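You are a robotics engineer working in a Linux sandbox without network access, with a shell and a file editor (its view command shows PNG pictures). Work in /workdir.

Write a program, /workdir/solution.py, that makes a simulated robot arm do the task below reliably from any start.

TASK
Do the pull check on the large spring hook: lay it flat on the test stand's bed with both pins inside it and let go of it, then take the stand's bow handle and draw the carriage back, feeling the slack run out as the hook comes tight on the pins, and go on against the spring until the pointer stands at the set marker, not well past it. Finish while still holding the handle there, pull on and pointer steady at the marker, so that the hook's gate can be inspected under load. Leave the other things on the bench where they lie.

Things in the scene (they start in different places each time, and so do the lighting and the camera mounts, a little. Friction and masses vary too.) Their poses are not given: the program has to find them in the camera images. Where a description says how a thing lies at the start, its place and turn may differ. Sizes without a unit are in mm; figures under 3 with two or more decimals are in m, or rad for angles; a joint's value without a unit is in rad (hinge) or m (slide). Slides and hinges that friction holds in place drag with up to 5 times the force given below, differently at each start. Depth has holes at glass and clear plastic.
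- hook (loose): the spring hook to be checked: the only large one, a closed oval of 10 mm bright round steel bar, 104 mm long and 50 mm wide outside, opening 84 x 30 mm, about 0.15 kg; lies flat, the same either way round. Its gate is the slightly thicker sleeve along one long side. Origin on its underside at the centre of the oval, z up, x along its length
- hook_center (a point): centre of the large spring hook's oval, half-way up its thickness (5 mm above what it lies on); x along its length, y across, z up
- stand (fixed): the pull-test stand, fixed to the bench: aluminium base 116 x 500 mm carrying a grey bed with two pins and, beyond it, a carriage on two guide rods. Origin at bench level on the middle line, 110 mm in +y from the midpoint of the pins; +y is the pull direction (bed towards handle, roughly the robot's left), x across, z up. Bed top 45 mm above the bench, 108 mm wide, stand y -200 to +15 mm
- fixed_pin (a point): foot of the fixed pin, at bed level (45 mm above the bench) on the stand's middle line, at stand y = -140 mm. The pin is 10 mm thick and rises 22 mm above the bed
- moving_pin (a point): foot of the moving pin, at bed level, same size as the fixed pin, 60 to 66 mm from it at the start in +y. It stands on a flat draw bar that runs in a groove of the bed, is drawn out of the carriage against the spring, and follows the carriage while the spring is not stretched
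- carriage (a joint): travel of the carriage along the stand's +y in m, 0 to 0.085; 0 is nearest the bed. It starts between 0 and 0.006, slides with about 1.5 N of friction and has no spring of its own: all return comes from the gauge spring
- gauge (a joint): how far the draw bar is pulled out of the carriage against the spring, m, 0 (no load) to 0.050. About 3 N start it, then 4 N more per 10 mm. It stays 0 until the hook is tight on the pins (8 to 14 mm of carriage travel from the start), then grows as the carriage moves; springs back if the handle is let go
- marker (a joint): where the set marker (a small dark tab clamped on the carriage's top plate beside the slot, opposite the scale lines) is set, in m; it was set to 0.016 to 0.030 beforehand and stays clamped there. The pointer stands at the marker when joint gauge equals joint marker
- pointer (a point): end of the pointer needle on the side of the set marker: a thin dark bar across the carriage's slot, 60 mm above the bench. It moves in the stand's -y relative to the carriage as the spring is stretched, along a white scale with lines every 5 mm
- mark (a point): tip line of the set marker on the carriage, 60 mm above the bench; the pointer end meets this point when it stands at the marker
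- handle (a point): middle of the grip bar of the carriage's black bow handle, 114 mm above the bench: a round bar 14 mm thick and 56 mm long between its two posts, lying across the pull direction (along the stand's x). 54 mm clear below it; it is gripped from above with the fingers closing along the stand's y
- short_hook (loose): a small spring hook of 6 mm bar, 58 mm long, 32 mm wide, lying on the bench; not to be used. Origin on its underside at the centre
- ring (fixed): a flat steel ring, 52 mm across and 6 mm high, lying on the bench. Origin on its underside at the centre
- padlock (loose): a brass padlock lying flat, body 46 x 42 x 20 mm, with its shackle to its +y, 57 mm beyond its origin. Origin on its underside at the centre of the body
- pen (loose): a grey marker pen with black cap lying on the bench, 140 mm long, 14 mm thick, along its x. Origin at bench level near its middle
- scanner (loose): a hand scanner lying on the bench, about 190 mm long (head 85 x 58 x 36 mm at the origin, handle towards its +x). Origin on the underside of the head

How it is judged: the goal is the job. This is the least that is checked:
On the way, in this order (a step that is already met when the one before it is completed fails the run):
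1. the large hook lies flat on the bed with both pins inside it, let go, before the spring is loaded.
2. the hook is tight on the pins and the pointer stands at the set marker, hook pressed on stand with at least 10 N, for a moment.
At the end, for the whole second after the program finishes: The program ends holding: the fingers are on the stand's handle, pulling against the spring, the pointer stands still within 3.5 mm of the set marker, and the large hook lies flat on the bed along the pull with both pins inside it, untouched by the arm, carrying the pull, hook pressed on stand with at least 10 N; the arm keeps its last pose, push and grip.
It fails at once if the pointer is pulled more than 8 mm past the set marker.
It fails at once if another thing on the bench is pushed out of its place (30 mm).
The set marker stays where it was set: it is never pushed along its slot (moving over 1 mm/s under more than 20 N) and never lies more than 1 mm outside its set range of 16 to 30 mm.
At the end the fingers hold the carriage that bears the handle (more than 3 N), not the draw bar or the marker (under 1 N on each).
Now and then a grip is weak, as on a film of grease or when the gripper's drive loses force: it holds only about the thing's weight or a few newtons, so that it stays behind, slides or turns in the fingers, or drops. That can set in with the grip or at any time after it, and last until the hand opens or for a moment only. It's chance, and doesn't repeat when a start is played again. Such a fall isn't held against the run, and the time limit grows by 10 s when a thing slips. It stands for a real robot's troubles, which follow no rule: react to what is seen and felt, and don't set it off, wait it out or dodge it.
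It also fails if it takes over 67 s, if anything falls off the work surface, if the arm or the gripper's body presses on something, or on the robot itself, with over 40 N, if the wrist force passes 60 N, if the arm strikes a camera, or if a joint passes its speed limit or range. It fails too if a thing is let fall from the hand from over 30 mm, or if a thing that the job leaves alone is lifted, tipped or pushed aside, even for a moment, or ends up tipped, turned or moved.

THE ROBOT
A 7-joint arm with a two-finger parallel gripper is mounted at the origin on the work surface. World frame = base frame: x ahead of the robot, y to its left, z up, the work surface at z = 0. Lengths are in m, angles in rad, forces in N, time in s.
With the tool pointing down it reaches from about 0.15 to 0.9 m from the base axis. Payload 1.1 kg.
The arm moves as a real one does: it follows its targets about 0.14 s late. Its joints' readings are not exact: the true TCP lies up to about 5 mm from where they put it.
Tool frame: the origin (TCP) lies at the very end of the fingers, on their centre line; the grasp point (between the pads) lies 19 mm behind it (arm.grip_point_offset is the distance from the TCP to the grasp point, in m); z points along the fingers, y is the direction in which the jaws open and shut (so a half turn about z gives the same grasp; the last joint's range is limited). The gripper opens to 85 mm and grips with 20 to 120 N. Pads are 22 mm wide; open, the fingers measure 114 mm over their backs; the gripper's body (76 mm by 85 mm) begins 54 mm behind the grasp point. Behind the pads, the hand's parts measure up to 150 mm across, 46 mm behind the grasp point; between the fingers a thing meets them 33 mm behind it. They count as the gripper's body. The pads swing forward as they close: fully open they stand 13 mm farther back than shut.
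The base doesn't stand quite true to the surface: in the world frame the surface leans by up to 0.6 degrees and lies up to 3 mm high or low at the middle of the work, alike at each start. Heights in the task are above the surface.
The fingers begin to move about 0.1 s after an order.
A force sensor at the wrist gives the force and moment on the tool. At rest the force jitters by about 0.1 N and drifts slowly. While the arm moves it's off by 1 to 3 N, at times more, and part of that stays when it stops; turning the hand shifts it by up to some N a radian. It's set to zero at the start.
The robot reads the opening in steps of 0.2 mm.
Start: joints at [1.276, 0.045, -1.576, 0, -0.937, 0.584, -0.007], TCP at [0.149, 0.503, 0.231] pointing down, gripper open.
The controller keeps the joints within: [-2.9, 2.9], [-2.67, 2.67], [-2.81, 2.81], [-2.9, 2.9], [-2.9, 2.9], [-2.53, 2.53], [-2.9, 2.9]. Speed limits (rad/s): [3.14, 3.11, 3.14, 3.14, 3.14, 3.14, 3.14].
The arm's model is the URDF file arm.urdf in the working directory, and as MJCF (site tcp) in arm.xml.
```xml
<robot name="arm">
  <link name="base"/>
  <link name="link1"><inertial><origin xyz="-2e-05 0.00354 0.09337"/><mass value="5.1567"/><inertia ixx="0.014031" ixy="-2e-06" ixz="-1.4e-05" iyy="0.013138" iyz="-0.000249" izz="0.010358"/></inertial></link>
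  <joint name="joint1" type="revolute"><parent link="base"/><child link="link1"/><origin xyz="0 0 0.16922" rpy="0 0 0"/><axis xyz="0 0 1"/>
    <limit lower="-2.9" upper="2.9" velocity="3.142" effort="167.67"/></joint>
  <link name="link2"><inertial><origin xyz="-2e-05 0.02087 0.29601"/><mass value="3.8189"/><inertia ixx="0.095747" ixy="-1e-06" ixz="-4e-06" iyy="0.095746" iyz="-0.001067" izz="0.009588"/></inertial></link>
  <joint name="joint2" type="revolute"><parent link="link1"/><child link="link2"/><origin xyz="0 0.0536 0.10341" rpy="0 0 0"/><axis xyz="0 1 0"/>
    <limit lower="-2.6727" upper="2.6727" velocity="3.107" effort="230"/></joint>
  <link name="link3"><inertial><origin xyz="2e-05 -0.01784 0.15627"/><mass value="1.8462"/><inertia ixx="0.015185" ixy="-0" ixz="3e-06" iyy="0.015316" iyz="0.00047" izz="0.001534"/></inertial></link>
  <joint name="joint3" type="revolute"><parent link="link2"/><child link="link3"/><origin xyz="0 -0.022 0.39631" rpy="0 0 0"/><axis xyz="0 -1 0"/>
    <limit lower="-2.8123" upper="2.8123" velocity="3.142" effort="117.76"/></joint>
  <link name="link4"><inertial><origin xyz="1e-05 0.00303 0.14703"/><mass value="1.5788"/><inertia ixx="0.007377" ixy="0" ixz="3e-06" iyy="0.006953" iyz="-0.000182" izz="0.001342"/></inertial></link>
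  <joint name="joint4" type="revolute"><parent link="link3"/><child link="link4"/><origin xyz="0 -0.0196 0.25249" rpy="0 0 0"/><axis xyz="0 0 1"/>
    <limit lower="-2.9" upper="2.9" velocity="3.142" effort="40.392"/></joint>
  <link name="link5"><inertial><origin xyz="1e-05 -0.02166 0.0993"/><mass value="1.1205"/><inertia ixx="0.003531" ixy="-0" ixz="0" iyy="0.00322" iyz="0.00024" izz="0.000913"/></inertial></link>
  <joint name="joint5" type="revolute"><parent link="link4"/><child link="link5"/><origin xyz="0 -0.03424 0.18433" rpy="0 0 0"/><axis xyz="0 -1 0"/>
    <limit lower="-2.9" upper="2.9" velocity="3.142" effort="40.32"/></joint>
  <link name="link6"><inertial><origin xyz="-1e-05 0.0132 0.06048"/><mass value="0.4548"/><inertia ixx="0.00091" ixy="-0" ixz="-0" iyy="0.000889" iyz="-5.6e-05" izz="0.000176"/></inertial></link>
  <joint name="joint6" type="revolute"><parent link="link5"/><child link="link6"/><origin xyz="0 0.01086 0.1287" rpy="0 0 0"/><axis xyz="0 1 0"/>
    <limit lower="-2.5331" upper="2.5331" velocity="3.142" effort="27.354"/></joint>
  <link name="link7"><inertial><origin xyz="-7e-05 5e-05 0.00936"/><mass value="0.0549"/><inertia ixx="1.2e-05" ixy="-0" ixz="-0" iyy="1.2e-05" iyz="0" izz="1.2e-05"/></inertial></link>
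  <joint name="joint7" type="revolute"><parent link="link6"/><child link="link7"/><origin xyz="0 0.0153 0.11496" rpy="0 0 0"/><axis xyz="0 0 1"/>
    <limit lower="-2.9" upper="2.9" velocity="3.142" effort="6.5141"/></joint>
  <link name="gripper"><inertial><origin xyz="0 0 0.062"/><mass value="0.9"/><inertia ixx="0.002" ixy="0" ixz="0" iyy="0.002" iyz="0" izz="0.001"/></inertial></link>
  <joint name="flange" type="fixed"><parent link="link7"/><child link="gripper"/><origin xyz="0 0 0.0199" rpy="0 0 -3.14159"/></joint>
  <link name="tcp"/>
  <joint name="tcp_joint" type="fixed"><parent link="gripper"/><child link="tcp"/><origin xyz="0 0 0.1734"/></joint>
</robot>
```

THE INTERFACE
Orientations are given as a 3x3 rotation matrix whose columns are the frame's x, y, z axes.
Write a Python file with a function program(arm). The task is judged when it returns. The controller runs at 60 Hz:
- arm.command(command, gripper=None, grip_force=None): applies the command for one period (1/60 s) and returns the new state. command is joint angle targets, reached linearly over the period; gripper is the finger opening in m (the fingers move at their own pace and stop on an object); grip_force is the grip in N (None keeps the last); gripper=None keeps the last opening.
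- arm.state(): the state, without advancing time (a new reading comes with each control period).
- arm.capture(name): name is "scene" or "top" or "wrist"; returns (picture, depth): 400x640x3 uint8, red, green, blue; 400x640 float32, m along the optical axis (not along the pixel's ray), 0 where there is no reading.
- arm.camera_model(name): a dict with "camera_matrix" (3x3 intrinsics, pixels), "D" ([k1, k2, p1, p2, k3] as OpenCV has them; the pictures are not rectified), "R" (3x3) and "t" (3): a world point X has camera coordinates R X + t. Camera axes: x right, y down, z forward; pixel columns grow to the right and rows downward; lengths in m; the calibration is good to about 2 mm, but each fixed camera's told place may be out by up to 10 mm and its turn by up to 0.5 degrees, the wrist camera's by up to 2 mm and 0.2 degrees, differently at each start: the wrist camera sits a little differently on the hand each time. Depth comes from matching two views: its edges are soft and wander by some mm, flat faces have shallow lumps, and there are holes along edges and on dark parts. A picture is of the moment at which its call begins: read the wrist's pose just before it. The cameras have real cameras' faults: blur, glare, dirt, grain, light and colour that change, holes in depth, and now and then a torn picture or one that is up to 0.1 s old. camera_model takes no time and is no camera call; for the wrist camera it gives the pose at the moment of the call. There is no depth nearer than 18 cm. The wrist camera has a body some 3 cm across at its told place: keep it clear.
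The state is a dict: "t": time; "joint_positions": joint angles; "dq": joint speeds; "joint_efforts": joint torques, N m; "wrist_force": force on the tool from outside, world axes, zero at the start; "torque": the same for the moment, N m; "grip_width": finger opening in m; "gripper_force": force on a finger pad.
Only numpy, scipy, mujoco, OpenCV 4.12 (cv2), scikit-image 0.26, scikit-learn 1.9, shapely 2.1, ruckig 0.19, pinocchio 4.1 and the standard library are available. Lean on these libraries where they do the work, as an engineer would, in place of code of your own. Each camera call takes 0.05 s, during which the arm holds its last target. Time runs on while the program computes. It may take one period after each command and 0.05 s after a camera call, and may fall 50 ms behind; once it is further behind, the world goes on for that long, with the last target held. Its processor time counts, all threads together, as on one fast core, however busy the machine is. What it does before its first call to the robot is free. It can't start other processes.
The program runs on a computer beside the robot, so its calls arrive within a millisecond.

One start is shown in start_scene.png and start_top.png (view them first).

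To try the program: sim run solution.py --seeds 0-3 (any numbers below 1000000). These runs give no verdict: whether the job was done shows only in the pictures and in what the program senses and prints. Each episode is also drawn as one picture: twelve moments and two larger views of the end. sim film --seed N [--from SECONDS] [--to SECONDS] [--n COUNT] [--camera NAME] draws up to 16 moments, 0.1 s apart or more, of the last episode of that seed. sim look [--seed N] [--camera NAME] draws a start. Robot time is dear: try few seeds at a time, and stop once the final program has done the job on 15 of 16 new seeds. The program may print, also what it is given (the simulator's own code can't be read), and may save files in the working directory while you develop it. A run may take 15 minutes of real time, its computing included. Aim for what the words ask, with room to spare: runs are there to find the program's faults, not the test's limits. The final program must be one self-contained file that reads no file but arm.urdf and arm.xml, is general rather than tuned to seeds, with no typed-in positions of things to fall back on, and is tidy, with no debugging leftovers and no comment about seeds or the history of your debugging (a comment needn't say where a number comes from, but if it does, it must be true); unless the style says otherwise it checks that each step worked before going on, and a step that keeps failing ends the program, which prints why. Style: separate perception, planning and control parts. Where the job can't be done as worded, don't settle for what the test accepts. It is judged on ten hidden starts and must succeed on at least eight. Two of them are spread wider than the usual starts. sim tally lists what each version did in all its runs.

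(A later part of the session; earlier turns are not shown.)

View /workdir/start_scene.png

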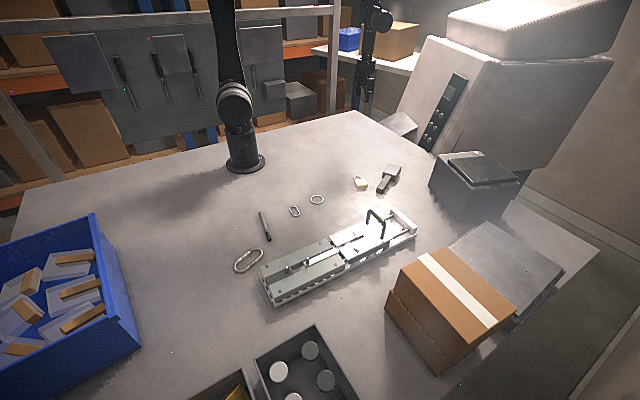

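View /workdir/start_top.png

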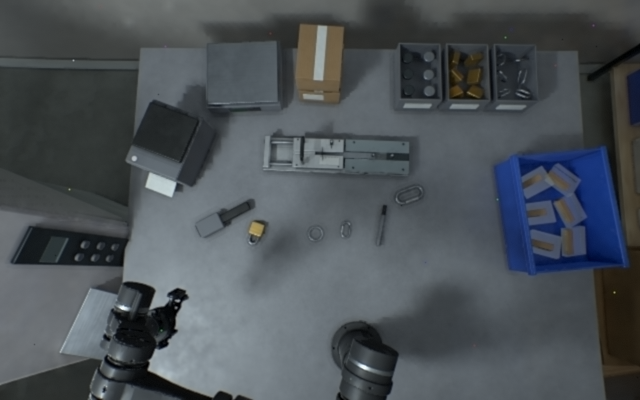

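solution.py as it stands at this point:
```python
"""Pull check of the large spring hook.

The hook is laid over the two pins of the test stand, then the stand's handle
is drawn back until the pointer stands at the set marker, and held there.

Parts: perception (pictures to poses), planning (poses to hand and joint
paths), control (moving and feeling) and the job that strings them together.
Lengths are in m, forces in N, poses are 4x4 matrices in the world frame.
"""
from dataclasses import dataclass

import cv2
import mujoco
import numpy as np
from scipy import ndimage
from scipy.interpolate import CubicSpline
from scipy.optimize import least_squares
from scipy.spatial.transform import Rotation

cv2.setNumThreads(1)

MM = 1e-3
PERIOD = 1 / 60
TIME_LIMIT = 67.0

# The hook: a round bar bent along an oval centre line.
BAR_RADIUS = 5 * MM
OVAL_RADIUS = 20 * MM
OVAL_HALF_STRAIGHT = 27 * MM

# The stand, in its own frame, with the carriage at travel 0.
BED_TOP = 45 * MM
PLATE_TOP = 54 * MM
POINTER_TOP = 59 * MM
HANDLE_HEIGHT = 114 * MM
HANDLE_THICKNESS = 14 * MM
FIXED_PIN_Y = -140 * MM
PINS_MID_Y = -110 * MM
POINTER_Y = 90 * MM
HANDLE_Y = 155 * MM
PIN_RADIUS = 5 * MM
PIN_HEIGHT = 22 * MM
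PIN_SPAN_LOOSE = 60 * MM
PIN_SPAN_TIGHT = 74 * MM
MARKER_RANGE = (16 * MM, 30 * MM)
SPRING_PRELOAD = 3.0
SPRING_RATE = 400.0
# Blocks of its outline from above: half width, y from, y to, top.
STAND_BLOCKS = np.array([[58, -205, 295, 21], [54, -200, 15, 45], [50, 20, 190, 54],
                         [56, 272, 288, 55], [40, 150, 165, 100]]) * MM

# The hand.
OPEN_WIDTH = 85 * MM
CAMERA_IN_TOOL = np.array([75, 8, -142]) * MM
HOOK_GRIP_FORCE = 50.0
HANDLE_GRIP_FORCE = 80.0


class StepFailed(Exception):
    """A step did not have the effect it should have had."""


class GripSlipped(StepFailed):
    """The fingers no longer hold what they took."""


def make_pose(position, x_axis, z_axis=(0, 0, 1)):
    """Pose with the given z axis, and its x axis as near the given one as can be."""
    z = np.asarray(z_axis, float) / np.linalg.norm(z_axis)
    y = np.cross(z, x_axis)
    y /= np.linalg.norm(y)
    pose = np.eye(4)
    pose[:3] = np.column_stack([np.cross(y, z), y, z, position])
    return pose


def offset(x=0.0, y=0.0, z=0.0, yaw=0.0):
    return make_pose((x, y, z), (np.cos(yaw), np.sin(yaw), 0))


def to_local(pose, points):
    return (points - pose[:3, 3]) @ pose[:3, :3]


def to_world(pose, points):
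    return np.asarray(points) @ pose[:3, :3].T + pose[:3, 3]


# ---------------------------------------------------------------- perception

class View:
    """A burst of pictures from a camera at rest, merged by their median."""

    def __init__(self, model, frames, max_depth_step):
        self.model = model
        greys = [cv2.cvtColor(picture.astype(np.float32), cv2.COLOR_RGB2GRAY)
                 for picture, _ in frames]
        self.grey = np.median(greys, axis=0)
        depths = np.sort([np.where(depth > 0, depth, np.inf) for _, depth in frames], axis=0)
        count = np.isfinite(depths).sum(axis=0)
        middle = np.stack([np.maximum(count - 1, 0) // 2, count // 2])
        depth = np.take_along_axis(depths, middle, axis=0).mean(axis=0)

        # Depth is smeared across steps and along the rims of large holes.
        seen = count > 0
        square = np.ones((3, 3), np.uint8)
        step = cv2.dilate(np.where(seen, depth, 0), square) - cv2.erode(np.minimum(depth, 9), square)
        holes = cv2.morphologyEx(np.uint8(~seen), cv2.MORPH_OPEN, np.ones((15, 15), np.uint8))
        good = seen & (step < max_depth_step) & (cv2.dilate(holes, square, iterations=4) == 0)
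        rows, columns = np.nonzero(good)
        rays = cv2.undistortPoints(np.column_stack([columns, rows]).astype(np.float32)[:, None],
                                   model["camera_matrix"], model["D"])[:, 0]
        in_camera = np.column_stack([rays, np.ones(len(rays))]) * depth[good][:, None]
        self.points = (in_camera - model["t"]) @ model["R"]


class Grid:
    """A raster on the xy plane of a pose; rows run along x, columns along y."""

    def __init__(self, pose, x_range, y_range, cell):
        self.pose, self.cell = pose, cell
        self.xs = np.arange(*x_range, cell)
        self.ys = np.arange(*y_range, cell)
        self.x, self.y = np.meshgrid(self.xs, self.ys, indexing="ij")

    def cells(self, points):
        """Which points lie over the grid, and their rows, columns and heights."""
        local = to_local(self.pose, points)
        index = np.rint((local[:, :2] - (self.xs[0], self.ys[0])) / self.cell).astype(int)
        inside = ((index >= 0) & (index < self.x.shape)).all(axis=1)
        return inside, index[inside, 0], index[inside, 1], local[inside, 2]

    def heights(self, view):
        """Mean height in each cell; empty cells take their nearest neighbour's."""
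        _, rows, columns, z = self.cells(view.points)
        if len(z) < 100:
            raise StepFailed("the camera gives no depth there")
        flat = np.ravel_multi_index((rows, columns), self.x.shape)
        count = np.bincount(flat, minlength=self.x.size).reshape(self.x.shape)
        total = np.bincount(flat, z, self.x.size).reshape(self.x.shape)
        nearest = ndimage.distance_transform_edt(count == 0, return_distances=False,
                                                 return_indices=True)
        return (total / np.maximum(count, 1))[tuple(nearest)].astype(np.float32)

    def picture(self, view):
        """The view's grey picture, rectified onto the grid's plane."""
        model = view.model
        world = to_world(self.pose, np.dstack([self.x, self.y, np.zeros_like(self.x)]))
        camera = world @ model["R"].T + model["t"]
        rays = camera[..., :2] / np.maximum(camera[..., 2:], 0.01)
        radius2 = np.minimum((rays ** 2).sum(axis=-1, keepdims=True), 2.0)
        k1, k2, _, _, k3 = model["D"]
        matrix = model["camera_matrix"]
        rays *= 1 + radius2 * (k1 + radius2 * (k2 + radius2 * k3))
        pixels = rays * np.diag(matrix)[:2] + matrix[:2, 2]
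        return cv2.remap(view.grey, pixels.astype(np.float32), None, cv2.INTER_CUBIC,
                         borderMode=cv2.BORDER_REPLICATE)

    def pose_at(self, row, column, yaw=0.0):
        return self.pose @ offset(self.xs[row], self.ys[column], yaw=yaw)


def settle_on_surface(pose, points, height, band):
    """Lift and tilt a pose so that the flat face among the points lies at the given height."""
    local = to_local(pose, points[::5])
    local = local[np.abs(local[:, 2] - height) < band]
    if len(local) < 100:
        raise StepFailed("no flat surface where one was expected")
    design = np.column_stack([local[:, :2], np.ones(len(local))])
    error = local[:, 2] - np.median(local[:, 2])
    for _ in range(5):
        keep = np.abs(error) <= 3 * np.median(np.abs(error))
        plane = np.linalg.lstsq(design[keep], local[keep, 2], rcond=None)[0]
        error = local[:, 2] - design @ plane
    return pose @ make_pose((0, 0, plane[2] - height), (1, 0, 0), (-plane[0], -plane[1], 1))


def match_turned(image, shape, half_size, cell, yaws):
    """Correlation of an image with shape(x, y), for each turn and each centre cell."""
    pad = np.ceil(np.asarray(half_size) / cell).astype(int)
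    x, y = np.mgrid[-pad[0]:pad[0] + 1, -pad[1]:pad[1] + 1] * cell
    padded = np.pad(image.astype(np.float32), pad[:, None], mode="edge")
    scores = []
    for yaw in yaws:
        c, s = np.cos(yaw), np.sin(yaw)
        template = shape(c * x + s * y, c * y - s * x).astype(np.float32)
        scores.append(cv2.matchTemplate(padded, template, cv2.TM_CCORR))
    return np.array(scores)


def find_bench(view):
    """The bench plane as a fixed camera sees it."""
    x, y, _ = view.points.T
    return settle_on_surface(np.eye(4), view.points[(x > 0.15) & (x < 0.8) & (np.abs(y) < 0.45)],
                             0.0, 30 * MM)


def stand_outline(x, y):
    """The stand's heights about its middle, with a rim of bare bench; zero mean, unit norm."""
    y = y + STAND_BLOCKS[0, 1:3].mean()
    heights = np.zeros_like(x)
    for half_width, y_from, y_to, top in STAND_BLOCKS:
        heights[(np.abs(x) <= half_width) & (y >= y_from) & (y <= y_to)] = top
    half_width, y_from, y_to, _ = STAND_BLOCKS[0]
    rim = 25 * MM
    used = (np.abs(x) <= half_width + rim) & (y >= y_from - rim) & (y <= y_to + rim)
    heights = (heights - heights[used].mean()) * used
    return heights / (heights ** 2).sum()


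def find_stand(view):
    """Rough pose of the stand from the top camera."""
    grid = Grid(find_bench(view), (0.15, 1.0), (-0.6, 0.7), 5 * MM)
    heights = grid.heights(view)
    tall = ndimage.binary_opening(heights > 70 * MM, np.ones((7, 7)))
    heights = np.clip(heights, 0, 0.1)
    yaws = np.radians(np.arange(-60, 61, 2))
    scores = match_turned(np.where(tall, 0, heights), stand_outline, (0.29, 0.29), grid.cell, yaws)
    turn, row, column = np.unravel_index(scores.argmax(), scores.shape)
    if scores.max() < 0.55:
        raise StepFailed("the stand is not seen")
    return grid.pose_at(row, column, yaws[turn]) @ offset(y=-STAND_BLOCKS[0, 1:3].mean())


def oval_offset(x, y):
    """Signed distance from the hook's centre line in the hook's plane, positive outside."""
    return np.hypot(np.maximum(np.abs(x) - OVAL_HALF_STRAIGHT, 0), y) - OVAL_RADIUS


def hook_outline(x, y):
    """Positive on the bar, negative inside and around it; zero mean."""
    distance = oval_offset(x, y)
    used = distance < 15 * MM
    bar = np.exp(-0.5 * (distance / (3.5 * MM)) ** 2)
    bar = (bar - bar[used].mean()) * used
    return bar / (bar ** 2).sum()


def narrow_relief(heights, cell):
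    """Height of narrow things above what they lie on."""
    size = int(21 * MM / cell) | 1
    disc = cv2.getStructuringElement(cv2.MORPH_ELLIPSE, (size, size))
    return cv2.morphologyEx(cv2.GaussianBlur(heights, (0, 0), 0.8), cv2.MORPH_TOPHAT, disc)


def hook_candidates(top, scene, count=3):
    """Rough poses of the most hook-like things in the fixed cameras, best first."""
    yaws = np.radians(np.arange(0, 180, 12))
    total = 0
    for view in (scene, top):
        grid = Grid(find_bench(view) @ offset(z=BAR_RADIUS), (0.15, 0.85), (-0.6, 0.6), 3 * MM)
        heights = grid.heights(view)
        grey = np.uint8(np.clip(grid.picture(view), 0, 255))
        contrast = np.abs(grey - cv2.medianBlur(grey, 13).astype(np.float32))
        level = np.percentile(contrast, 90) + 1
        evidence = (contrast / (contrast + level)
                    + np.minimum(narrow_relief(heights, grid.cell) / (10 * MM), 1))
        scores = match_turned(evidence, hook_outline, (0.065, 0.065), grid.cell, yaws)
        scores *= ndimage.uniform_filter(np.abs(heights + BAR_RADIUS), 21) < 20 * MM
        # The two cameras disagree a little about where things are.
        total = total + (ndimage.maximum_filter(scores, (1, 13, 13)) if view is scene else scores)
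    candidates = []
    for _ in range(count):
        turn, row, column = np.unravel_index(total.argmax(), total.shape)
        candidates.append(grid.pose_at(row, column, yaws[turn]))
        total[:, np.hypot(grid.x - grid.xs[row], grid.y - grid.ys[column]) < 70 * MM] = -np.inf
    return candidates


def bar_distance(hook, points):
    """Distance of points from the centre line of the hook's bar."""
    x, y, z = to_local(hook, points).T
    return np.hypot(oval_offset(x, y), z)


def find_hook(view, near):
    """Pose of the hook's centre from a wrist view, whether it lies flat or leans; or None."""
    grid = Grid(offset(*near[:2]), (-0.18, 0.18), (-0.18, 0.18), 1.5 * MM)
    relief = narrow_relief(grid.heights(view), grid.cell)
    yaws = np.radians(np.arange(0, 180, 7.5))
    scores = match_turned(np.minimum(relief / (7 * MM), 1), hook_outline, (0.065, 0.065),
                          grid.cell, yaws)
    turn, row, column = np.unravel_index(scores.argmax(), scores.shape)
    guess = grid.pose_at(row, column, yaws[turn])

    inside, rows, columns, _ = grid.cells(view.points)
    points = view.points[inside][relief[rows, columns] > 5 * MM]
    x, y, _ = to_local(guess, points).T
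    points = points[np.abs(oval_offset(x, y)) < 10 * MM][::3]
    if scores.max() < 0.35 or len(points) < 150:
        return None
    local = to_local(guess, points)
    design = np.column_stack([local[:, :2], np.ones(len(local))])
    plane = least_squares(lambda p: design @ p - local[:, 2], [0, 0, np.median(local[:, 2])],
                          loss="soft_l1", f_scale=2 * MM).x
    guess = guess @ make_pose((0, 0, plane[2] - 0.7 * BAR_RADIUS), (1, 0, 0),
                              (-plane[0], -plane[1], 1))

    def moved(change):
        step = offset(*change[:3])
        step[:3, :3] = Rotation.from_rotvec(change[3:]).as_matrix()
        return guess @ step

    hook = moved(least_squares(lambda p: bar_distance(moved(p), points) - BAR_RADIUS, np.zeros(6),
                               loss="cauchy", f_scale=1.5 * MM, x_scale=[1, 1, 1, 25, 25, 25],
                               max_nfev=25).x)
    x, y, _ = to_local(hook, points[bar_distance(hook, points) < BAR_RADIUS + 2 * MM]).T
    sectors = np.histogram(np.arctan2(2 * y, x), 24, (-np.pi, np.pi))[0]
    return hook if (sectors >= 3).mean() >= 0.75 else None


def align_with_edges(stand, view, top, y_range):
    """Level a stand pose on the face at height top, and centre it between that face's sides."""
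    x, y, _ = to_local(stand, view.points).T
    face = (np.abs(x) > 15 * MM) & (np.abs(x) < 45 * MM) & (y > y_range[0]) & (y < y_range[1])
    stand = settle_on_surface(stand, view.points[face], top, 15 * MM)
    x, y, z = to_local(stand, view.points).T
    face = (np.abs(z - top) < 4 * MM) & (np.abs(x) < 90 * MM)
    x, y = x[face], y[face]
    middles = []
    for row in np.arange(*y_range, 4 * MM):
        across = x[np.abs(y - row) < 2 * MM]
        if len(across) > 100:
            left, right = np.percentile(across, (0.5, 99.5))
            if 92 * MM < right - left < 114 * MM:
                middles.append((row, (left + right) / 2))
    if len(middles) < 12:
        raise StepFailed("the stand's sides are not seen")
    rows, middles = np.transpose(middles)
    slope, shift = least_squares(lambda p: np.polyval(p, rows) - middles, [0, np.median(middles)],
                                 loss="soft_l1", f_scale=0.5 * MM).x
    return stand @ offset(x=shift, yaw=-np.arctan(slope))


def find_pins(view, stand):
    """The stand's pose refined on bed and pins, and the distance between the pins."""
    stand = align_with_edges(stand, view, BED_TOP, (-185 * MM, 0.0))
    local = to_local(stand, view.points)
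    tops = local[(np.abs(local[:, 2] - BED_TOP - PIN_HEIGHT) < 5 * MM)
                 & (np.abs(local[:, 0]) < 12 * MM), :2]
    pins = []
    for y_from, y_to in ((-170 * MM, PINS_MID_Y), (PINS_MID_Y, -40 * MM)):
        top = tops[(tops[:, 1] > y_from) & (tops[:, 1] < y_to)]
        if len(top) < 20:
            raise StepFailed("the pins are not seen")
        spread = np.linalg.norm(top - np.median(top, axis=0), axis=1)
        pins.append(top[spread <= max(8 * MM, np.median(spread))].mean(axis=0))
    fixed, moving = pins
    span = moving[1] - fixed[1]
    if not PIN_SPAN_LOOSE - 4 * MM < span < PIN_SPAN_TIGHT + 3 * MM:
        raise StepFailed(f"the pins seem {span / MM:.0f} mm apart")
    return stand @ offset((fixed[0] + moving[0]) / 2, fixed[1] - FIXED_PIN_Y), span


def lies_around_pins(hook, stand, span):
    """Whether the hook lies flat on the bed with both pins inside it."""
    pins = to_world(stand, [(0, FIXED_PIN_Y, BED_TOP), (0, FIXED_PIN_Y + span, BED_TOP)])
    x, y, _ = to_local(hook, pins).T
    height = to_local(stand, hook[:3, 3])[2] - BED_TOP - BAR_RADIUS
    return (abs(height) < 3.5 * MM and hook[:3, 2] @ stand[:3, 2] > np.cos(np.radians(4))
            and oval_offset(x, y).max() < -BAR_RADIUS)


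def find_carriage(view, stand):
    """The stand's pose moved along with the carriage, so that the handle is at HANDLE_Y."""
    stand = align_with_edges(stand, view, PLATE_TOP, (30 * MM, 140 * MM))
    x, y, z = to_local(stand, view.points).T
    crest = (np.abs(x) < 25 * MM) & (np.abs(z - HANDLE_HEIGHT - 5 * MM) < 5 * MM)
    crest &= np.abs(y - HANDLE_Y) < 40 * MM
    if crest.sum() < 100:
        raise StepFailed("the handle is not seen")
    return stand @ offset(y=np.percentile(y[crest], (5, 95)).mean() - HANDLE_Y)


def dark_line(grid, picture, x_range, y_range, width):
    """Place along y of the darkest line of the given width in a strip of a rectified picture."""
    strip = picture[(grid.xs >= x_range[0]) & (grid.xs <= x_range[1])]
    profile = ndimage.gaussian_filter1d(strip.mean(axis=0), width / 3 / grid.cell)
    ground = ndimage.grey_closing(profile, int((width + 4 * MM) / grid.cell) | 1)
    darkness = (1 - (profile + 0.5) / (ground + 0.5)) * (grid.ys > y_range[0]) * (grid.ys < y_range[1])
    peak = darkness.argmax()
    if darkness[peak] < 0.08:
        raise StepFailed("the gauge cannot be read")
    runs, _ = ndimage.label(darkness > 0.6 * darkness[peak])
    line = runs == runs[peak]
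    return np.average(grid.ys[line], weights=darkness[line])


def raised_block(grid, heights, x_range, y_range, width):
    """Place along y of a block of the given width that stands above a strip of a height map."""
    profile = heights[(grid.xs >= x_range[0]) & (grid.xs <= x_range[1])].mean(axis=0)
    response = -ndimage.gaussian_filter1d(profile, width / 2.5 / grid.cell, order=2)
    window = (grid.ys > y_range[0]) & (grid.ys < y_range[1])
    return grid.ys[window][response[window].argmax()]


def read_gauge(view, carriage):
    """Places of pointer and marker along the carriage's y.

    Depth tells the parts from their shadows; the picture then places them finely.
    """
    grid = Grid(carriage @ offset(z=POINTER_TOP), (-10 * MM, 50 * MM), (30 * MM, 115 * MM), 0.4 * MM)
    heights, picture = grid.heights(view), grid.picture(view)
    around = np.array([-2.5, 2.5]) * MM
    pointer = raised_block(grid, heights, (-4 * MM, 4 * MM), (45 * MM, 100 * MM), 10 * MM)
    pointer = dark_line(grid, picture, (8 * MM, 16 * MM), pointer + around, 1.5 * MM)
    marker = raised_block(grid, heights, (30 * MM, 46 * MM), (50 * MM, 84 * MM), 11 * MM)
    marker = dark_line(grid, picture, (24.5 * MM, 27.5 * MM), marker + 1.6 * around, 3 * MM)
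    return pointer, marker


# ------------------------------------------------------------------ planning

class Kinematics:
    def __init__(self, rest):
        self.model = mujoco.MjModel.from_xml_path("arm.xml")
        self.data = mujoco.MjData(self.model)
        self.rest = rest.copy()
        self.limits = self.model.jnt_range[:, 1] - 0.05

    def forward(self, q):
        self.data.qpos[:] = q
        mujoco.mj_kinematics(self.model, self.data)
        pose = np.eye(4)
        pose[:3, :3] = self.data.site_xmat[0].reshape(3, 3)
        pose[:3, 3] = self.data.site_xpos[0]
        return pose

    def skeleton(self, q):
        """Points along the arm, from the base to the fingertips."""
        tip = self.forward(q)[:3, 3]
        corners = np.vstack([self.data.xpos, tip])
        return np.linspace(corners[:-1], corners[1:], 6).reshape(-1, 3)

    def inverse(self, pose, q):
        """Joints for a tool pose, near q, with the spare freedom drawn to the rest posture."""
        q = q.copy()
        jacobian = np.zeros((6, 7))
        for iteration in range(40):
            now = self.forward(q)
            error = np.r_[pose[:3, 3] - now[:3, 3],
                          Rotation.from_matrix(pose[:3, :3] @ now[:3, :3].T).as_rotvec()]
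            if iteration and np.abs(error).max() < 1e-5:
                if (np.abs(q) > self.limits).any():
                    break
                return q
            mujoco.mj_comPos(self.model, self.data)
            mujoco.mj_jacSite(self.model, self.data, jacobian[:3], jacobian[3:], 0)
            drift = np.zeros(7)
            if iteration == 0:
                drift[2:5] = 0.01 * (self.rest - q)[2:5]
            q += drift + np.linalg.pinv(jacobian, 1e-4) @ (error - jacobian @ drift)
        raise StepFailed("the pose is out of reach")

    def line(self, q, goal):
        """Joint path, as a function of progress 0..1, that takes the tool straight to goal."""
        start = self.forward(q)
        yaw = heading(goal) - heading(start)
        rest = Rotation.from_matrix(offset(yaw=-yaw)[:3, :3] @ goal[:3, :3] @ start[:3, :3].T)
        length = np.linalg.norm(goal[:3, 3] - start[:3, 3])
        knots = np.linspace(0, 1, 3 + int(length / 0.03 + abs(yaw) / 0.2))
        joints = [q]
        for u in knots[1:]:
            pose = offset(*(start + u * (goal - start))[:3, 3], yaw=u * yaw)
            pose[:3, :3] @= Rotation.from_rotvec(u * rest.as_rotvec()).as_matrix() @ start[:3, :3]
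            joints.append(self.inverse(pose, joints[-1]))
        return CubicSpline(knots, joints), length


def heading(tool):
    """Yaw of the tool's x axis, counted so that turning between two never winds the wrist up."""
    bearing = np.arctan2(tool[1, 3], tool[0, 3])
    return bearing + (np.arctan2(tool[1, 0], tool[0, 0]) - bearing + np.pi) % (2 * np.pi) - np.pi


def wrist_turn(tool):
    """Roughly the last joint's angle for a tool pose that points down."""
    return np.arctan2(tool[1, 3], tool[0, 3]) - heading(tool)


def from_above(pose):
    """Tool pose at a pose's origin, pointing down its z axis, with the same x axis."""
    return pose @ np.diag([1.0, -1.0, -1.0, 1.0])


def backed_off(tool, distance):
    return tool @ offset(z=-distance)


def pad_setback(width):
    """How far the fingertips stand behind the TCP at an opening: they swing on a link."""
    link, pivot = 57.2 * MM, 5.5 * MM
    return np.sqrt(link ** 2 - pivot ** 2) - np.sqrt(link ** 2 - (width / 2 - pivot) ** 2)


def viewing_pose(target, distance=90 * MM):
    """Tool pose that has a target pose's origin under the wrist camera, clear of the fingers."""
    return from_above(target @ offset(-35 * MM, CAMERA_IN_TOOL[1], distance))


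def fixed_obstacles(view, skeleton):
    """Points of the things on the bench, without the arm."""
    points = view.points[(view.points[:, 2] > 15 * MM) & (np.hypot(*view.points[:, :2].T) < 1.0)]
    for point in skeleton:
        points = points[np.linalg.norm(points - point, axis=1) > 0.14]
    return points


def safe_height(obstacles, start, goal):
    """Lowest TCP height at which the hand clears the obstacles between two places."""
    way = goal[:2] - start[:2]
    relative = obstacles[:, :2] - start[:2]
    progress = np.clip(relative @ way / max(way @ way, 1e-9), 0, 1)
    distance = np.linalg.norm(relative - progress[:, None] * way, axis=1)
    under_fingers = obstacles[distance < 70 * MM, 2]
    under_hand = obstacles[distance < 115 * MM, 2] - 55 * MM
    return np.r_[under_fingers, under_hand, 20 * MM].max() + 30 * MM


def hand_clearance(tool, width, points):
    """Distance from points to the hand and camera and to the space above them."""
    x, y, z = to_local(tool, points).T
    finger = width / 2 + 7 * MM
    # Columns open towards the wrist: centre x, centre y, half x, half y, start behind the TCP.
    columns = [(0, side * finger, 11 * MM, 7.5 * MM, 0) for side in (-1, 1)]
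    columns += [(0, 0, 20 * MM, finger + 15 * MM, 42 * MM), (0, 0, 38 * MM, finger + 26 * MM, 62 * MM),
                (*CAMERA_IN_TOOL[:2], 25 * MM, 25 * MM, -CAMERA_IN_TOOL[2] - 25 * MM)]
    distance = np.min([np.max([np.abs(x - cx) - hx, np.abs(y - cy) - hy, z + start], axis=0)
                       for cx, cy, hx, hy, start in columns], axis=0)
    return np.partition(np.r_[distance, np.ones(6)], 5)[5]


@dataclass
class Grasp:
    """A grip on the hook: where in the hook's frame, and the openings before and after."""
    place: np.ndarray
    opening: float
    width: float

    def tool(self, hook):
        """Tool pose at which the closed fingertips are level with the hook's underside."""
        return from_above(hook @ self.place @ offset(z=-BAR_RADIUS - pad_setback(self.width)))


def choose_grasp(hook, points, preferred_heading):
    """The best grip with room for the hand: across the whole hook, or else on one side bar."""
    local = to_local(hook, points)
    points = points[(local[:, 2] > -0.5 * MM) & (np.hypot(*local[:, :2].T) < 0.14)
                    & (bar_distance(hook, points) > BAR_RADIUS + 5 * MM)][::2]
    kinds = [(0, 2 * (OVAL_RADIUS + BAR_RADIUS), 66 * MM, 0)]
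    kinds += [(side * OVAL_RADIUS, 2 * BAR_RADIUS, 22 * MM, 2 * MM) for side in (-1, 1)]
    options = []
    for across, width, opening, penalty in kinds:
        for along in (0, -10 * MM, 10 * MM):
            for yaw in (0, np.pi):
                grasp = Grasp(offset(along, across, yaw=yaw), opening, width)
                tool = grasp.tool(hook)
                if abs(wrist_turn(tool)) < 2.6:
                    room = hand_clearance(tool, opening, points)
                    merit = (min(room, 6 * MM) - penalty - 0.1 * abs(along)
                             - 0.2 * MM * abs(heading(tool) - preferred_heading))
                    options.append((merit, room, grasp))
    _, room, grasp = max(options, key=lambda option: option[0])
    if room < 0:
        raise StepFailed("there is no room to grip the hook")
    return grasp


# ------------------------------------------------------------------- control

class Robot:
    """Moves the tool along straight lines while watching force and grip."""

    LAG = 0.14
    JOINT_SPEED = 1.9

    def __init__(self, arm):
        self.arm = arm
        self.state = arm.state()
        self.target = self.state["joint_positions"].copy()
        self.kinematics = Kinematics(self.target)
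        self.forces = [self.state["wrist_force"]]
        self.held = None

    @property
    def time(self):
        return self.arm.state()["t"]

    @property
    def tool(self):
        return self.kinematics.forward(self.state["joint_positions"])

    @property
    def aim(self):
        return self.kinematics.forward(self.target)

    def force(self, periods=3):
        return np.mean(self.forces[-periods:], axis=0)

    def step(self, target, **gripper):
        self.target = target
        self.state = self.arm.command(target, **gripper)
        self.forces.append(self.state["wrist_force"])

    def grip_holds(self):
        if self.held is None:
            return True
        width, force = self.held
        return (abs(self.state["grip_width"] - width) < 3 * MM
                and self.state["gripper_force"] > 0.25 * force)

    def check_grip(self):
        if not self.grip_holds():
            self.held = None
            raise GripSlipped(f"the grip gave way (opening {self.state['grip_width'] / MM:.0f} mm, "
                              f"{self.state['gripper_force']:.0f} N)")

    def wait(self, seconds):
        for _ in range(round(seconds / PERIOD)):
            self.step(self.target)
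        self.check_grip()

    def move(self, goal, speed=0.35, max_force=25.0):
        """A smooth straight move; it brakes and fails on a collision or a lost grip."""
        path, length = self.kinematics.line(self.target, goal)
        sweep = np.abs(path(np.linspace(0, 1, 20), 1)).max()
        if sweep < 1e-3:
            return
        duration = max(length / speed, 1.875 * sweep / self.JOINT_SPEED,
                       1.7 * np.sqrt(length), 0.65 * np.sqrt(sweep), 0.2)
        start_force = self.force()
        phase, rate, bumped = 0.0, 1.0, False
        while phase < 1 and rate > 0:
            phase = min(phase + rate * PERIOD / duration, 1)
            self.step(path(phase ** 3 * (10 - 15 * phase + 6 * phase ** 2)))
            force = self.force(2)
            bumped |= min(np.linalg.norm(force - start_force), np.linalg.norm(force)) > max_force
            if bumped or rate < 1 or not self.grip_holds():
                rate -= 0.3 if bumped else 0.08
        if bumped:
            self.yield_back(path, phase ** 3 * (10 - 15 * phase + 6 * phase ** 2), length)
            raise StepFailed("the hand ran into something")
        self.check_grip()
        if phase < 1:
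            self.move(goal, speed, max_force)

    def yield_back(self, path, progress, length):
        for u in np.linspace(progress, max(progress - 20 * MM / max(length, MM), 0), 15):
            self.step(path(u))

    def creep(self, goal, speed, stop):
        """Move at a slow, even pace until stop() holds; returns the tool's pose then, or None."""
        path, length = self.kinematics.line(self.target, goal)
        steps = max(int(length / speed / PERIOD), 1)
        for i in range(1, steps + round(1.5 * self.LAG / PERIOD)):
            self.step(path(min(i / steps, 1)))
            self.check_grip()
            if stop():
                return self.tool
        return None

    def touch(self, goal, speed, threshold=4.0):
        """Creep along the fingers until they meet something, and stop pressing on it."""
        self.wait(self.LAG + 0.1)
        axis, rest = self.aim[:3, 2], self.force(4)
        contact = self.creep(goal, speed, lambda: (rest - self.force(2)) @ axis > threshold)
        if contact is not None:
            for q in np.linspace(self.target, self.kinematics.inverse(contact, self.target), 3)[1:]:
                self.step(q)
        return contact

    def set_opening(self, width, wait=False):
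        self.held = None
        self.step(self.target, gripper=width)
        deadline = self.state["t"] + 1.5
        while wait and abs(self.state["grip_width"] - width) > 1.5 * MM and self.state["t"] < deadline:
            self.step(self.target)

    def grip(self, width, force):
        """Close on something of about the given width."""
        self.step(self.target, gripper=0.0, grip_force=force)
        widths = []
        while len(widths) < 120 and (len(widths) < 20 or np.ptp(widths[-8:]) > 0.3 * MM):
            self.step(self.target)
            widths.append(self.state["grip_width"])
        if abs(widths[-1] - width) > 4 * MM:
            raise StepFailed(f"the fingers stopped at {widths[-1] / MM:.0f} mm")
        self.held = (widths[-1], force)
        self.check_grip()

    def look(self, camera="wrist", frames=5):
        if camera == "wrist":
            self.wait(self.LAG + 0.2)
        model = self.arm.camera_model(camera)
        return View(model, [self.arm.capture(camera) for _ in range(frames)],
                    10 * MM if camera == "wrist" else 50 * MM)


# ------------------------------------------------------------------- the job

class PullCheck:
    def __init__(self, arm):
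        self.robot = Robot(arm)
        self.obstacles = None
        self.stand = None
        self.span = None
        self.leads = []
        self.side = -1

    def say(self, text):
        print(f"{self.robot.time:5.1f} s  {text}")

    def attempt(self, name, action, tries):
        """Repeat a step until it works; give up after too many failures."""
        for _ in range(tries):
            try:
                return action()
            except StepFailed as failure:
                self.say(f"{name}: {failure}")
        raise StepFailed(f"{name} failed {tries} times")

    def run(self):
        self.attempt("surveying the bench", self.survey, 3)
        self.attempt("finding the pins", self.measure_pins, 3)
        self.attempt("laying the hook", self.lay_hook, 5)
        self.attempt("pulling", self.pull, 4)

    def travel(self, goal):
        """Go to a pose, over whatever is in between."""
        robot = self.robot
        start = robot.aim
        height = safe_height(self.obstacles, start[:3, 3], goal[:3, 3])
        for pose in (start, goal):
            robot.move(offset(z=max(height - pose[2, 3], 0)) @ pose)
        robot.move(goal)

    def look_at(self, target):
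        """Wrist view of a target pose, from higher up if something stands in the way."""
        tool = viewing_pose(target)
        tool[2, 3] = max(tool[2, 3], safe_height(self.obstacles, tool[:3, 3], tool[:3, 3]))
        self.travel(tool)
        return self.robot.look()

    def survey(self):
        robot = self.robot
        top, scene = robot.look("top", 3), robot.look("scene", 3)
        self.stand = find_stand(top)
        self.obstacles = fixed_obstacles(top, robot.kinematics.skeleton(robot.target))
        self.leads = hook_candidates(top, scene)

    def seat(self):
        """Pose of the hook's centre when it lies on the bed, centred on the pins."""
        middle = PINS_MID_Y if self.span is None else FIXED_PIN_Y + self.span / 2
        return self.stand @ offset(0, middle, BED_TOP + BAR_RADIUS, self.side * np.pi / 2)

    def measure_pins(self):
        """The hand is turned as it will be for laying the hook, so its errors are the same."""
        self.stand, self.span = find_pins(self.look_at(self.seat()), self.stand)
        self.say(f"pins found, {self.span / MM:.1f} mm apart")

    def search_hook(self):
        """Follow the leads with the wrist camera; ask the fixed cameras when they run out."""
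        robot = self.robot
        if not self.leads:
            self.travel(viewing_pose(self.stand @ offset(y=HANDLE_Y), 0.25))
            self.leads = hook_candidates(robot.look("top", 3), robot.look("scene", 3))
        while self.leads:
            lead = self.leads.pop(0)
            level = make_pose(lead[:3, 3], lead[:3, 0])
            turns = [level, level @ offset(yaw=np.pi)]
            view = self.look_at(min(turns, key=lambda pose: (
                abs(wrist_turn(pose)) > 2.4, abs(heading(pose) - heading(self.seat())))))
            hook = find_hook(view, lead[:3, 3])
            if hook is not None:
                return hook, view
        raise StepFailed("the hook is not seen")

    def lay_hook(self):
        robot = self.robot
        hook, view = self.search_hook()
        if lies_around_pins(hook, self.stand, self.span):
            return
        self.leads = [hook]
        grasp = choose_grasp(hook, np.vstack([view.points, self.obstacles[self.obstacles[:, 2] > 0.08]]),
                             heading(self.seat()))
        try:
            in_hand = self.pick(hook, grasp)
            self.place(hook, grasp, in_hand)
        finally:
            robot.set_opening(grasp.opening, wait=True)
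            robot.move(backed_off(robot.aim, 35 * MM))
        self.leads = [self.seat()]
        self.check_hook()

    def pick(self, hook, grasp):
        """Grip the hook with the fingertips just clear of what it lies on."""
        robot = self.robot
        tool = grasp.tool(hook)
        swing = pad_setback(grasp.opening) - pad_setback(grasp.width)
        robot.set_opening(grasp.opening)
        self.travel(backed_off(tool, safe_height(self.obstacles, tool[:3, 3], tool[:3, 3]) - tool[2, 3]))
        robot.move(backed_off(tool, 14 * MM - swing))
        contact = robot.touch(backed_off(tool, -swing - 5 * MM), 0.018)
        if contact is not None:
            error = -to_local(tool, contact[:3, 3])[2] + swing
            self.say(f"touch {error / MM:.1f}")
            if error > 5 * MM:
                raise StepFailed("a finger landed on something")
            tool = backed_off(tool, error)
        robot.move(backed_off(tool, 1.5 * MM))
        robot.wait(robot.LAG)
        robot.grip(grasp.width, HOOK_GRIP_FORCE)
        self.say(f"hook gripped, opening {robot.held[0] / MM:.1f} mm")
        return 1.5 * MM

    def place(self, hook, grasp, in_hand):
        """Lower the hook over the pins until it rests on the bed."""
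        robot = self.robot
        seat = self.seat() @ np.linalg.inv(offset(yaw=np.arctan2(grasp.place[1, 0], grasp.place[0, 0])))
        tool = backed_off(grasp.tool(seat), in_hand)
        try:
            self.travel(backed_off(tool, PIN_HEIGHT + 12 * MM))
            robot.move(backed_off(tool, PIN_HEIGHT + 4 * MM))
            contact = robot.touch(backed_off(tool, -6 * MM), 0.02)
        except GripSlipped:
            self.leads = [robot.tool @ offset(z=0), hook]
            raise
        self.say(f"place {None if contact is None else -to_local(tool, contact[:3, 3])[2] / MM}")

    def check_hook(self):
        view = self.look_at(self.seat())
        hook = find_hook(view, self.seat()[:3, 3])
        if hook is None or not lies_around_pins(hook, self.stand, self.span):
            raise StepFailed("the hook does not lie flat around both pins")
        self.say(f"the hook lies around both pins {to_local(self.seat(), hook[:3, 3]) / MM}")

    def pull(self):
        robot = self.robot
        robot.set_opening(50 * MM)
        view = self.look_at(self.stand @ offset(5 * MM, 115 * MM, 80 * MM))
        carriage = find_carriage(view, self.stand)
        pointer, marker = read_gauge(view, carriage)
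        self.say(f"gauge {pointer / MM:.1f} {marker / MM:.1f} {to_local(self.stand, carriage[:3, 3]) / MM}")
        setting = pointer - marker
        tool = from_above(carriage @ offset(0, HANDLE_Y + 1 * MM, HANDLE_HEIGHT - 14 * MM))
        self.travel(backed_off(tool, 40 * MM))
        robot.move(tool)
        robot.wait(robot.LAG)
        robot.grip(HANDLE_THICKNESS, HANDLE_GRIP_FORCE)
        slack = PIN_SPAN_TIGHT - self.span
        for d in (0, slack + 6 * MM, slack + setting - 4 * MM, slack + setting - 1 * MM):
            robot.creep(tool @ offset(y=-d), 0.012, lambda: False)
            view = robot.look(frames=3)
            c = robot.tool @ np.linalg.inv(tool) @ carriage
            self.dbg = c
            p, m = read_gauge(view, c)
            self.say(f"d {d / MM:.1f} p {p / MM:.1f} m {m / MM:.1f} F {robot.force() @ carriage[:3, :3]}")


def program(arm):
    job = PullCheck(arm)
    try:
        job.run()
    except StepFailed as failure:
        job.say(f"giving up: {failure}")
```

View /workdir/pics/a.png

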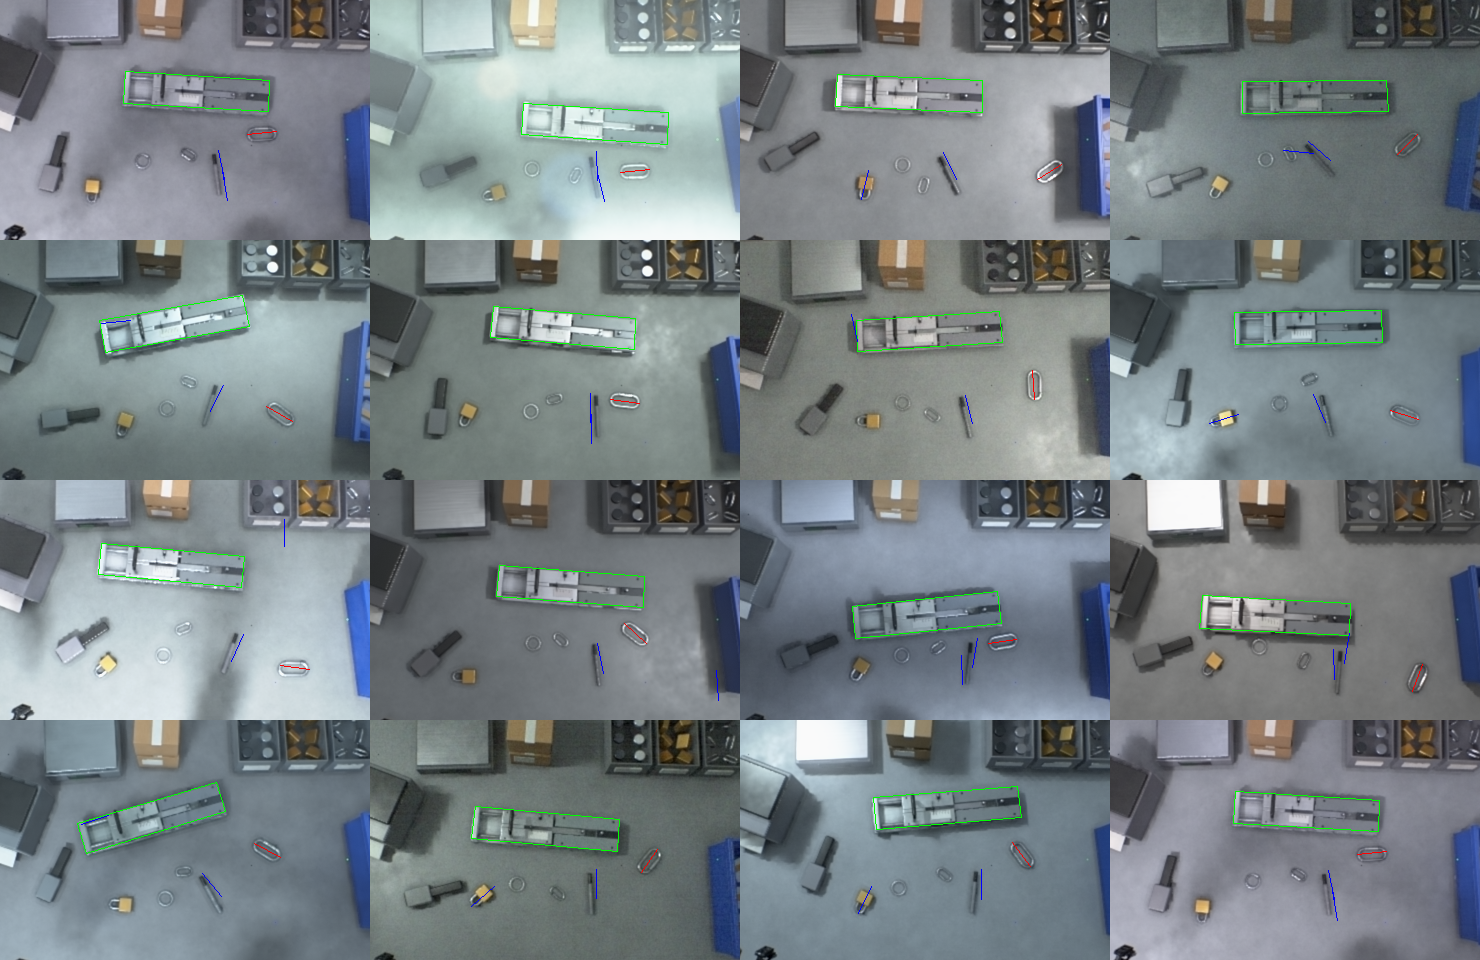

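```bash
cd /workdir; python3 - <<'E'
s=open('solution.py').read()
s=s.replace('''    return grid.pose_at(row, column, yaws[turn]) @ offset(y=-STAND_BLOCKS[0, 1:3].mean())
''','''    middle = offset(*grid.pose_at(row, column)[:2, 3], yaw=yaws[turn])
    return middle @ offset(y=-STAND_BLOCKS[0, 1:3].mean())
''')
s=s.replace('''        candidates.append(grid.pose_at(row, column, yaws[turn]))''','''        candidates.append(offset(*grid.pose_at(row, column)[:2, 3], BAR_RADIUS, yaws[turn]))''')
s=s.replace('''    points = view.points[(view.points[:, 2] > 15 * MM) & (np.hypot(*view.points[:, :2].T) < 1.0)]
''','''    points = to_local(find_bench(view), view.points)
    points = points[(points[:, 2] > 15 * MM) & (np.hypot(*points[:, :2].T) < 1.0)]
''')
s=s.replace('''    pins = []
    for y_from, y_to in ((-170 * MM, PINS_MID_Y), (PINS_MID_Y, -40 * MM)):
        top = tops[(tops[:, 1] > y_from) & (tops[:, 1] < y_to)]
        if len(top) < 20:
            raise StepFailed("the pins are not seen")
        spread = np.linalg.norm(top - np.median(top, axis=0), axis=1)
        pins.append(top[spread <= max(8 * MM, np.median(spread))].mean(axis=0))
''','''    tops = tops[np.abs(tops[:, 1] - PINS_MID_Y) < 90 * MM]
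    pins = []
    for _ in range(2):
        if len(tops) < 20:
            raise StepFailed("the pins are not seen")
        neighbours = KDTree(tops).query_ball_point(tops, PIN_RADIUS, return_length=True)
        distance = np.linalg.norm(tops - tops[neighbours.argmax()], axis=1)
        pins.append(tops[distance < 2 * PIN_RADIUS].mean(axis=0))
        tops = tops[distance > 6 * PIN_RADIUS]
    pins.sort(key=lambda pin: pin[1])
''')
s=s.replace("from scipy.spatial.transform","from scipy.spatial import KDTree\nfrom scipy.spatial.transform")
open('solution.py','w').write(s)
E
cat > dev/rec.py <<'E'

import pickle, os
_program=program
class Rec:
    def __init__(s,arm): s.arm=arm; s.log=[]; s.caps=[]; s.grip_point_offset=arm.grip_point_offset
    def state(s): return s.arm.state()
    def camera_model(s,n): return s.arm.camera_model(n)
    def command(s,q,**k):
        st=s.arm.command(q,**k); s.log.append((np.array(q),st)); return st
    def capture(s,n):
        m=s.arm.camera_model(n);t=s.arm.state()['t'];r=s.arm.capture(n); s.caps.append((n,t,m,r)); return r
def program(arm):
    r=Rec(arm)
    try: _program(r)
    finally: pickle.dump((r.log,r.caps,CALLS),open('data/last.pkl','wb'))
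CALLS=[]
def _wrap(name):
    f=globals()[name]
    def g(*a):
        i=len(CALLS);CALLS.append([name,[x.model if isinstance(x,View) else x for x in a],None])
        r=f(*a);CALLS[i][2]=r;return r
    globals()[name]=g
for _n in('find_hook','find_pins','find_carriage','read_gauge'):_wrap(_n)
E
cat > dev/run.sh <<'E'
#!/bin/bash
# usage: run.sh extra.py|- seeds...
cd /workdir; x=$1; shift; [ $x = - ] && x=/dev/null
cat solution.py dev/rec.py $x > dev/_run.py
for s in "$@"; do sim run dev/_run.py --seeds $s; mv data/last.pkl data/r_$s.pkl; done
E
chmod +x dev/run.sh; dev/run.sh - 2
```

```text
seed 2: stopped at 23.94 s: the program stopped with an error, or used up its computing time (23.94 s, 0.66 s of it while the program computed)
  peaks (forces smoothed over 0.04 s; joint_speed as a share of its limit): {'wrist_N': 21.47, 'joint_speed': 0.57}
  printed:
    Traceback (most recent call last):
      File "/workdir/dev/_run.py", line 886, in program
        finally: pickle.dump((r.log,r.caps,CALLS),open('data/last.pkl','wb'))
                 ~~~~~~~~~~~^^^^^^^^^^^^^^^^^^^^^^^^^^^^^^^^^^^^^^^^^^^^^^^^^
    OSError: [Errno 27] File too large
      3.3 s  pins found, 62.7 mm apart
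      8.0 s  touch 1.1
      8.7 s  hook gripped, opening 47.7 mm
     12.6 s  place 0.10156981835928336
     14.5 s  the hook lies around both pins [ 0.32505162 -0.42209863 -0.14227268]
     16.5 s  gauge 90.8 64.6 [-3.27360768 -0.30794288 -0.2502149 ]
     18.9 s  d 0.0 p 90.6 m 65.8 F [-5.75219299 -1.58143285 12.97111227]
     21.0 s  d 17.3 p 85.8 m 66.2 F [-2.93853234 -8.22619958  3.7456921 ]
     23.0 s  d 33.5 p 72.0 m 66.4 F [ -0.15660346 -13.93231322   4.29062438]
     23.9 s  d 36.5 p 69.6 m 66.2 F [ -0.24982041 -14.71803339   4.91350588]
seed 2 drawn, picture: /workdir/pics/film_17_2.png
1 run
```

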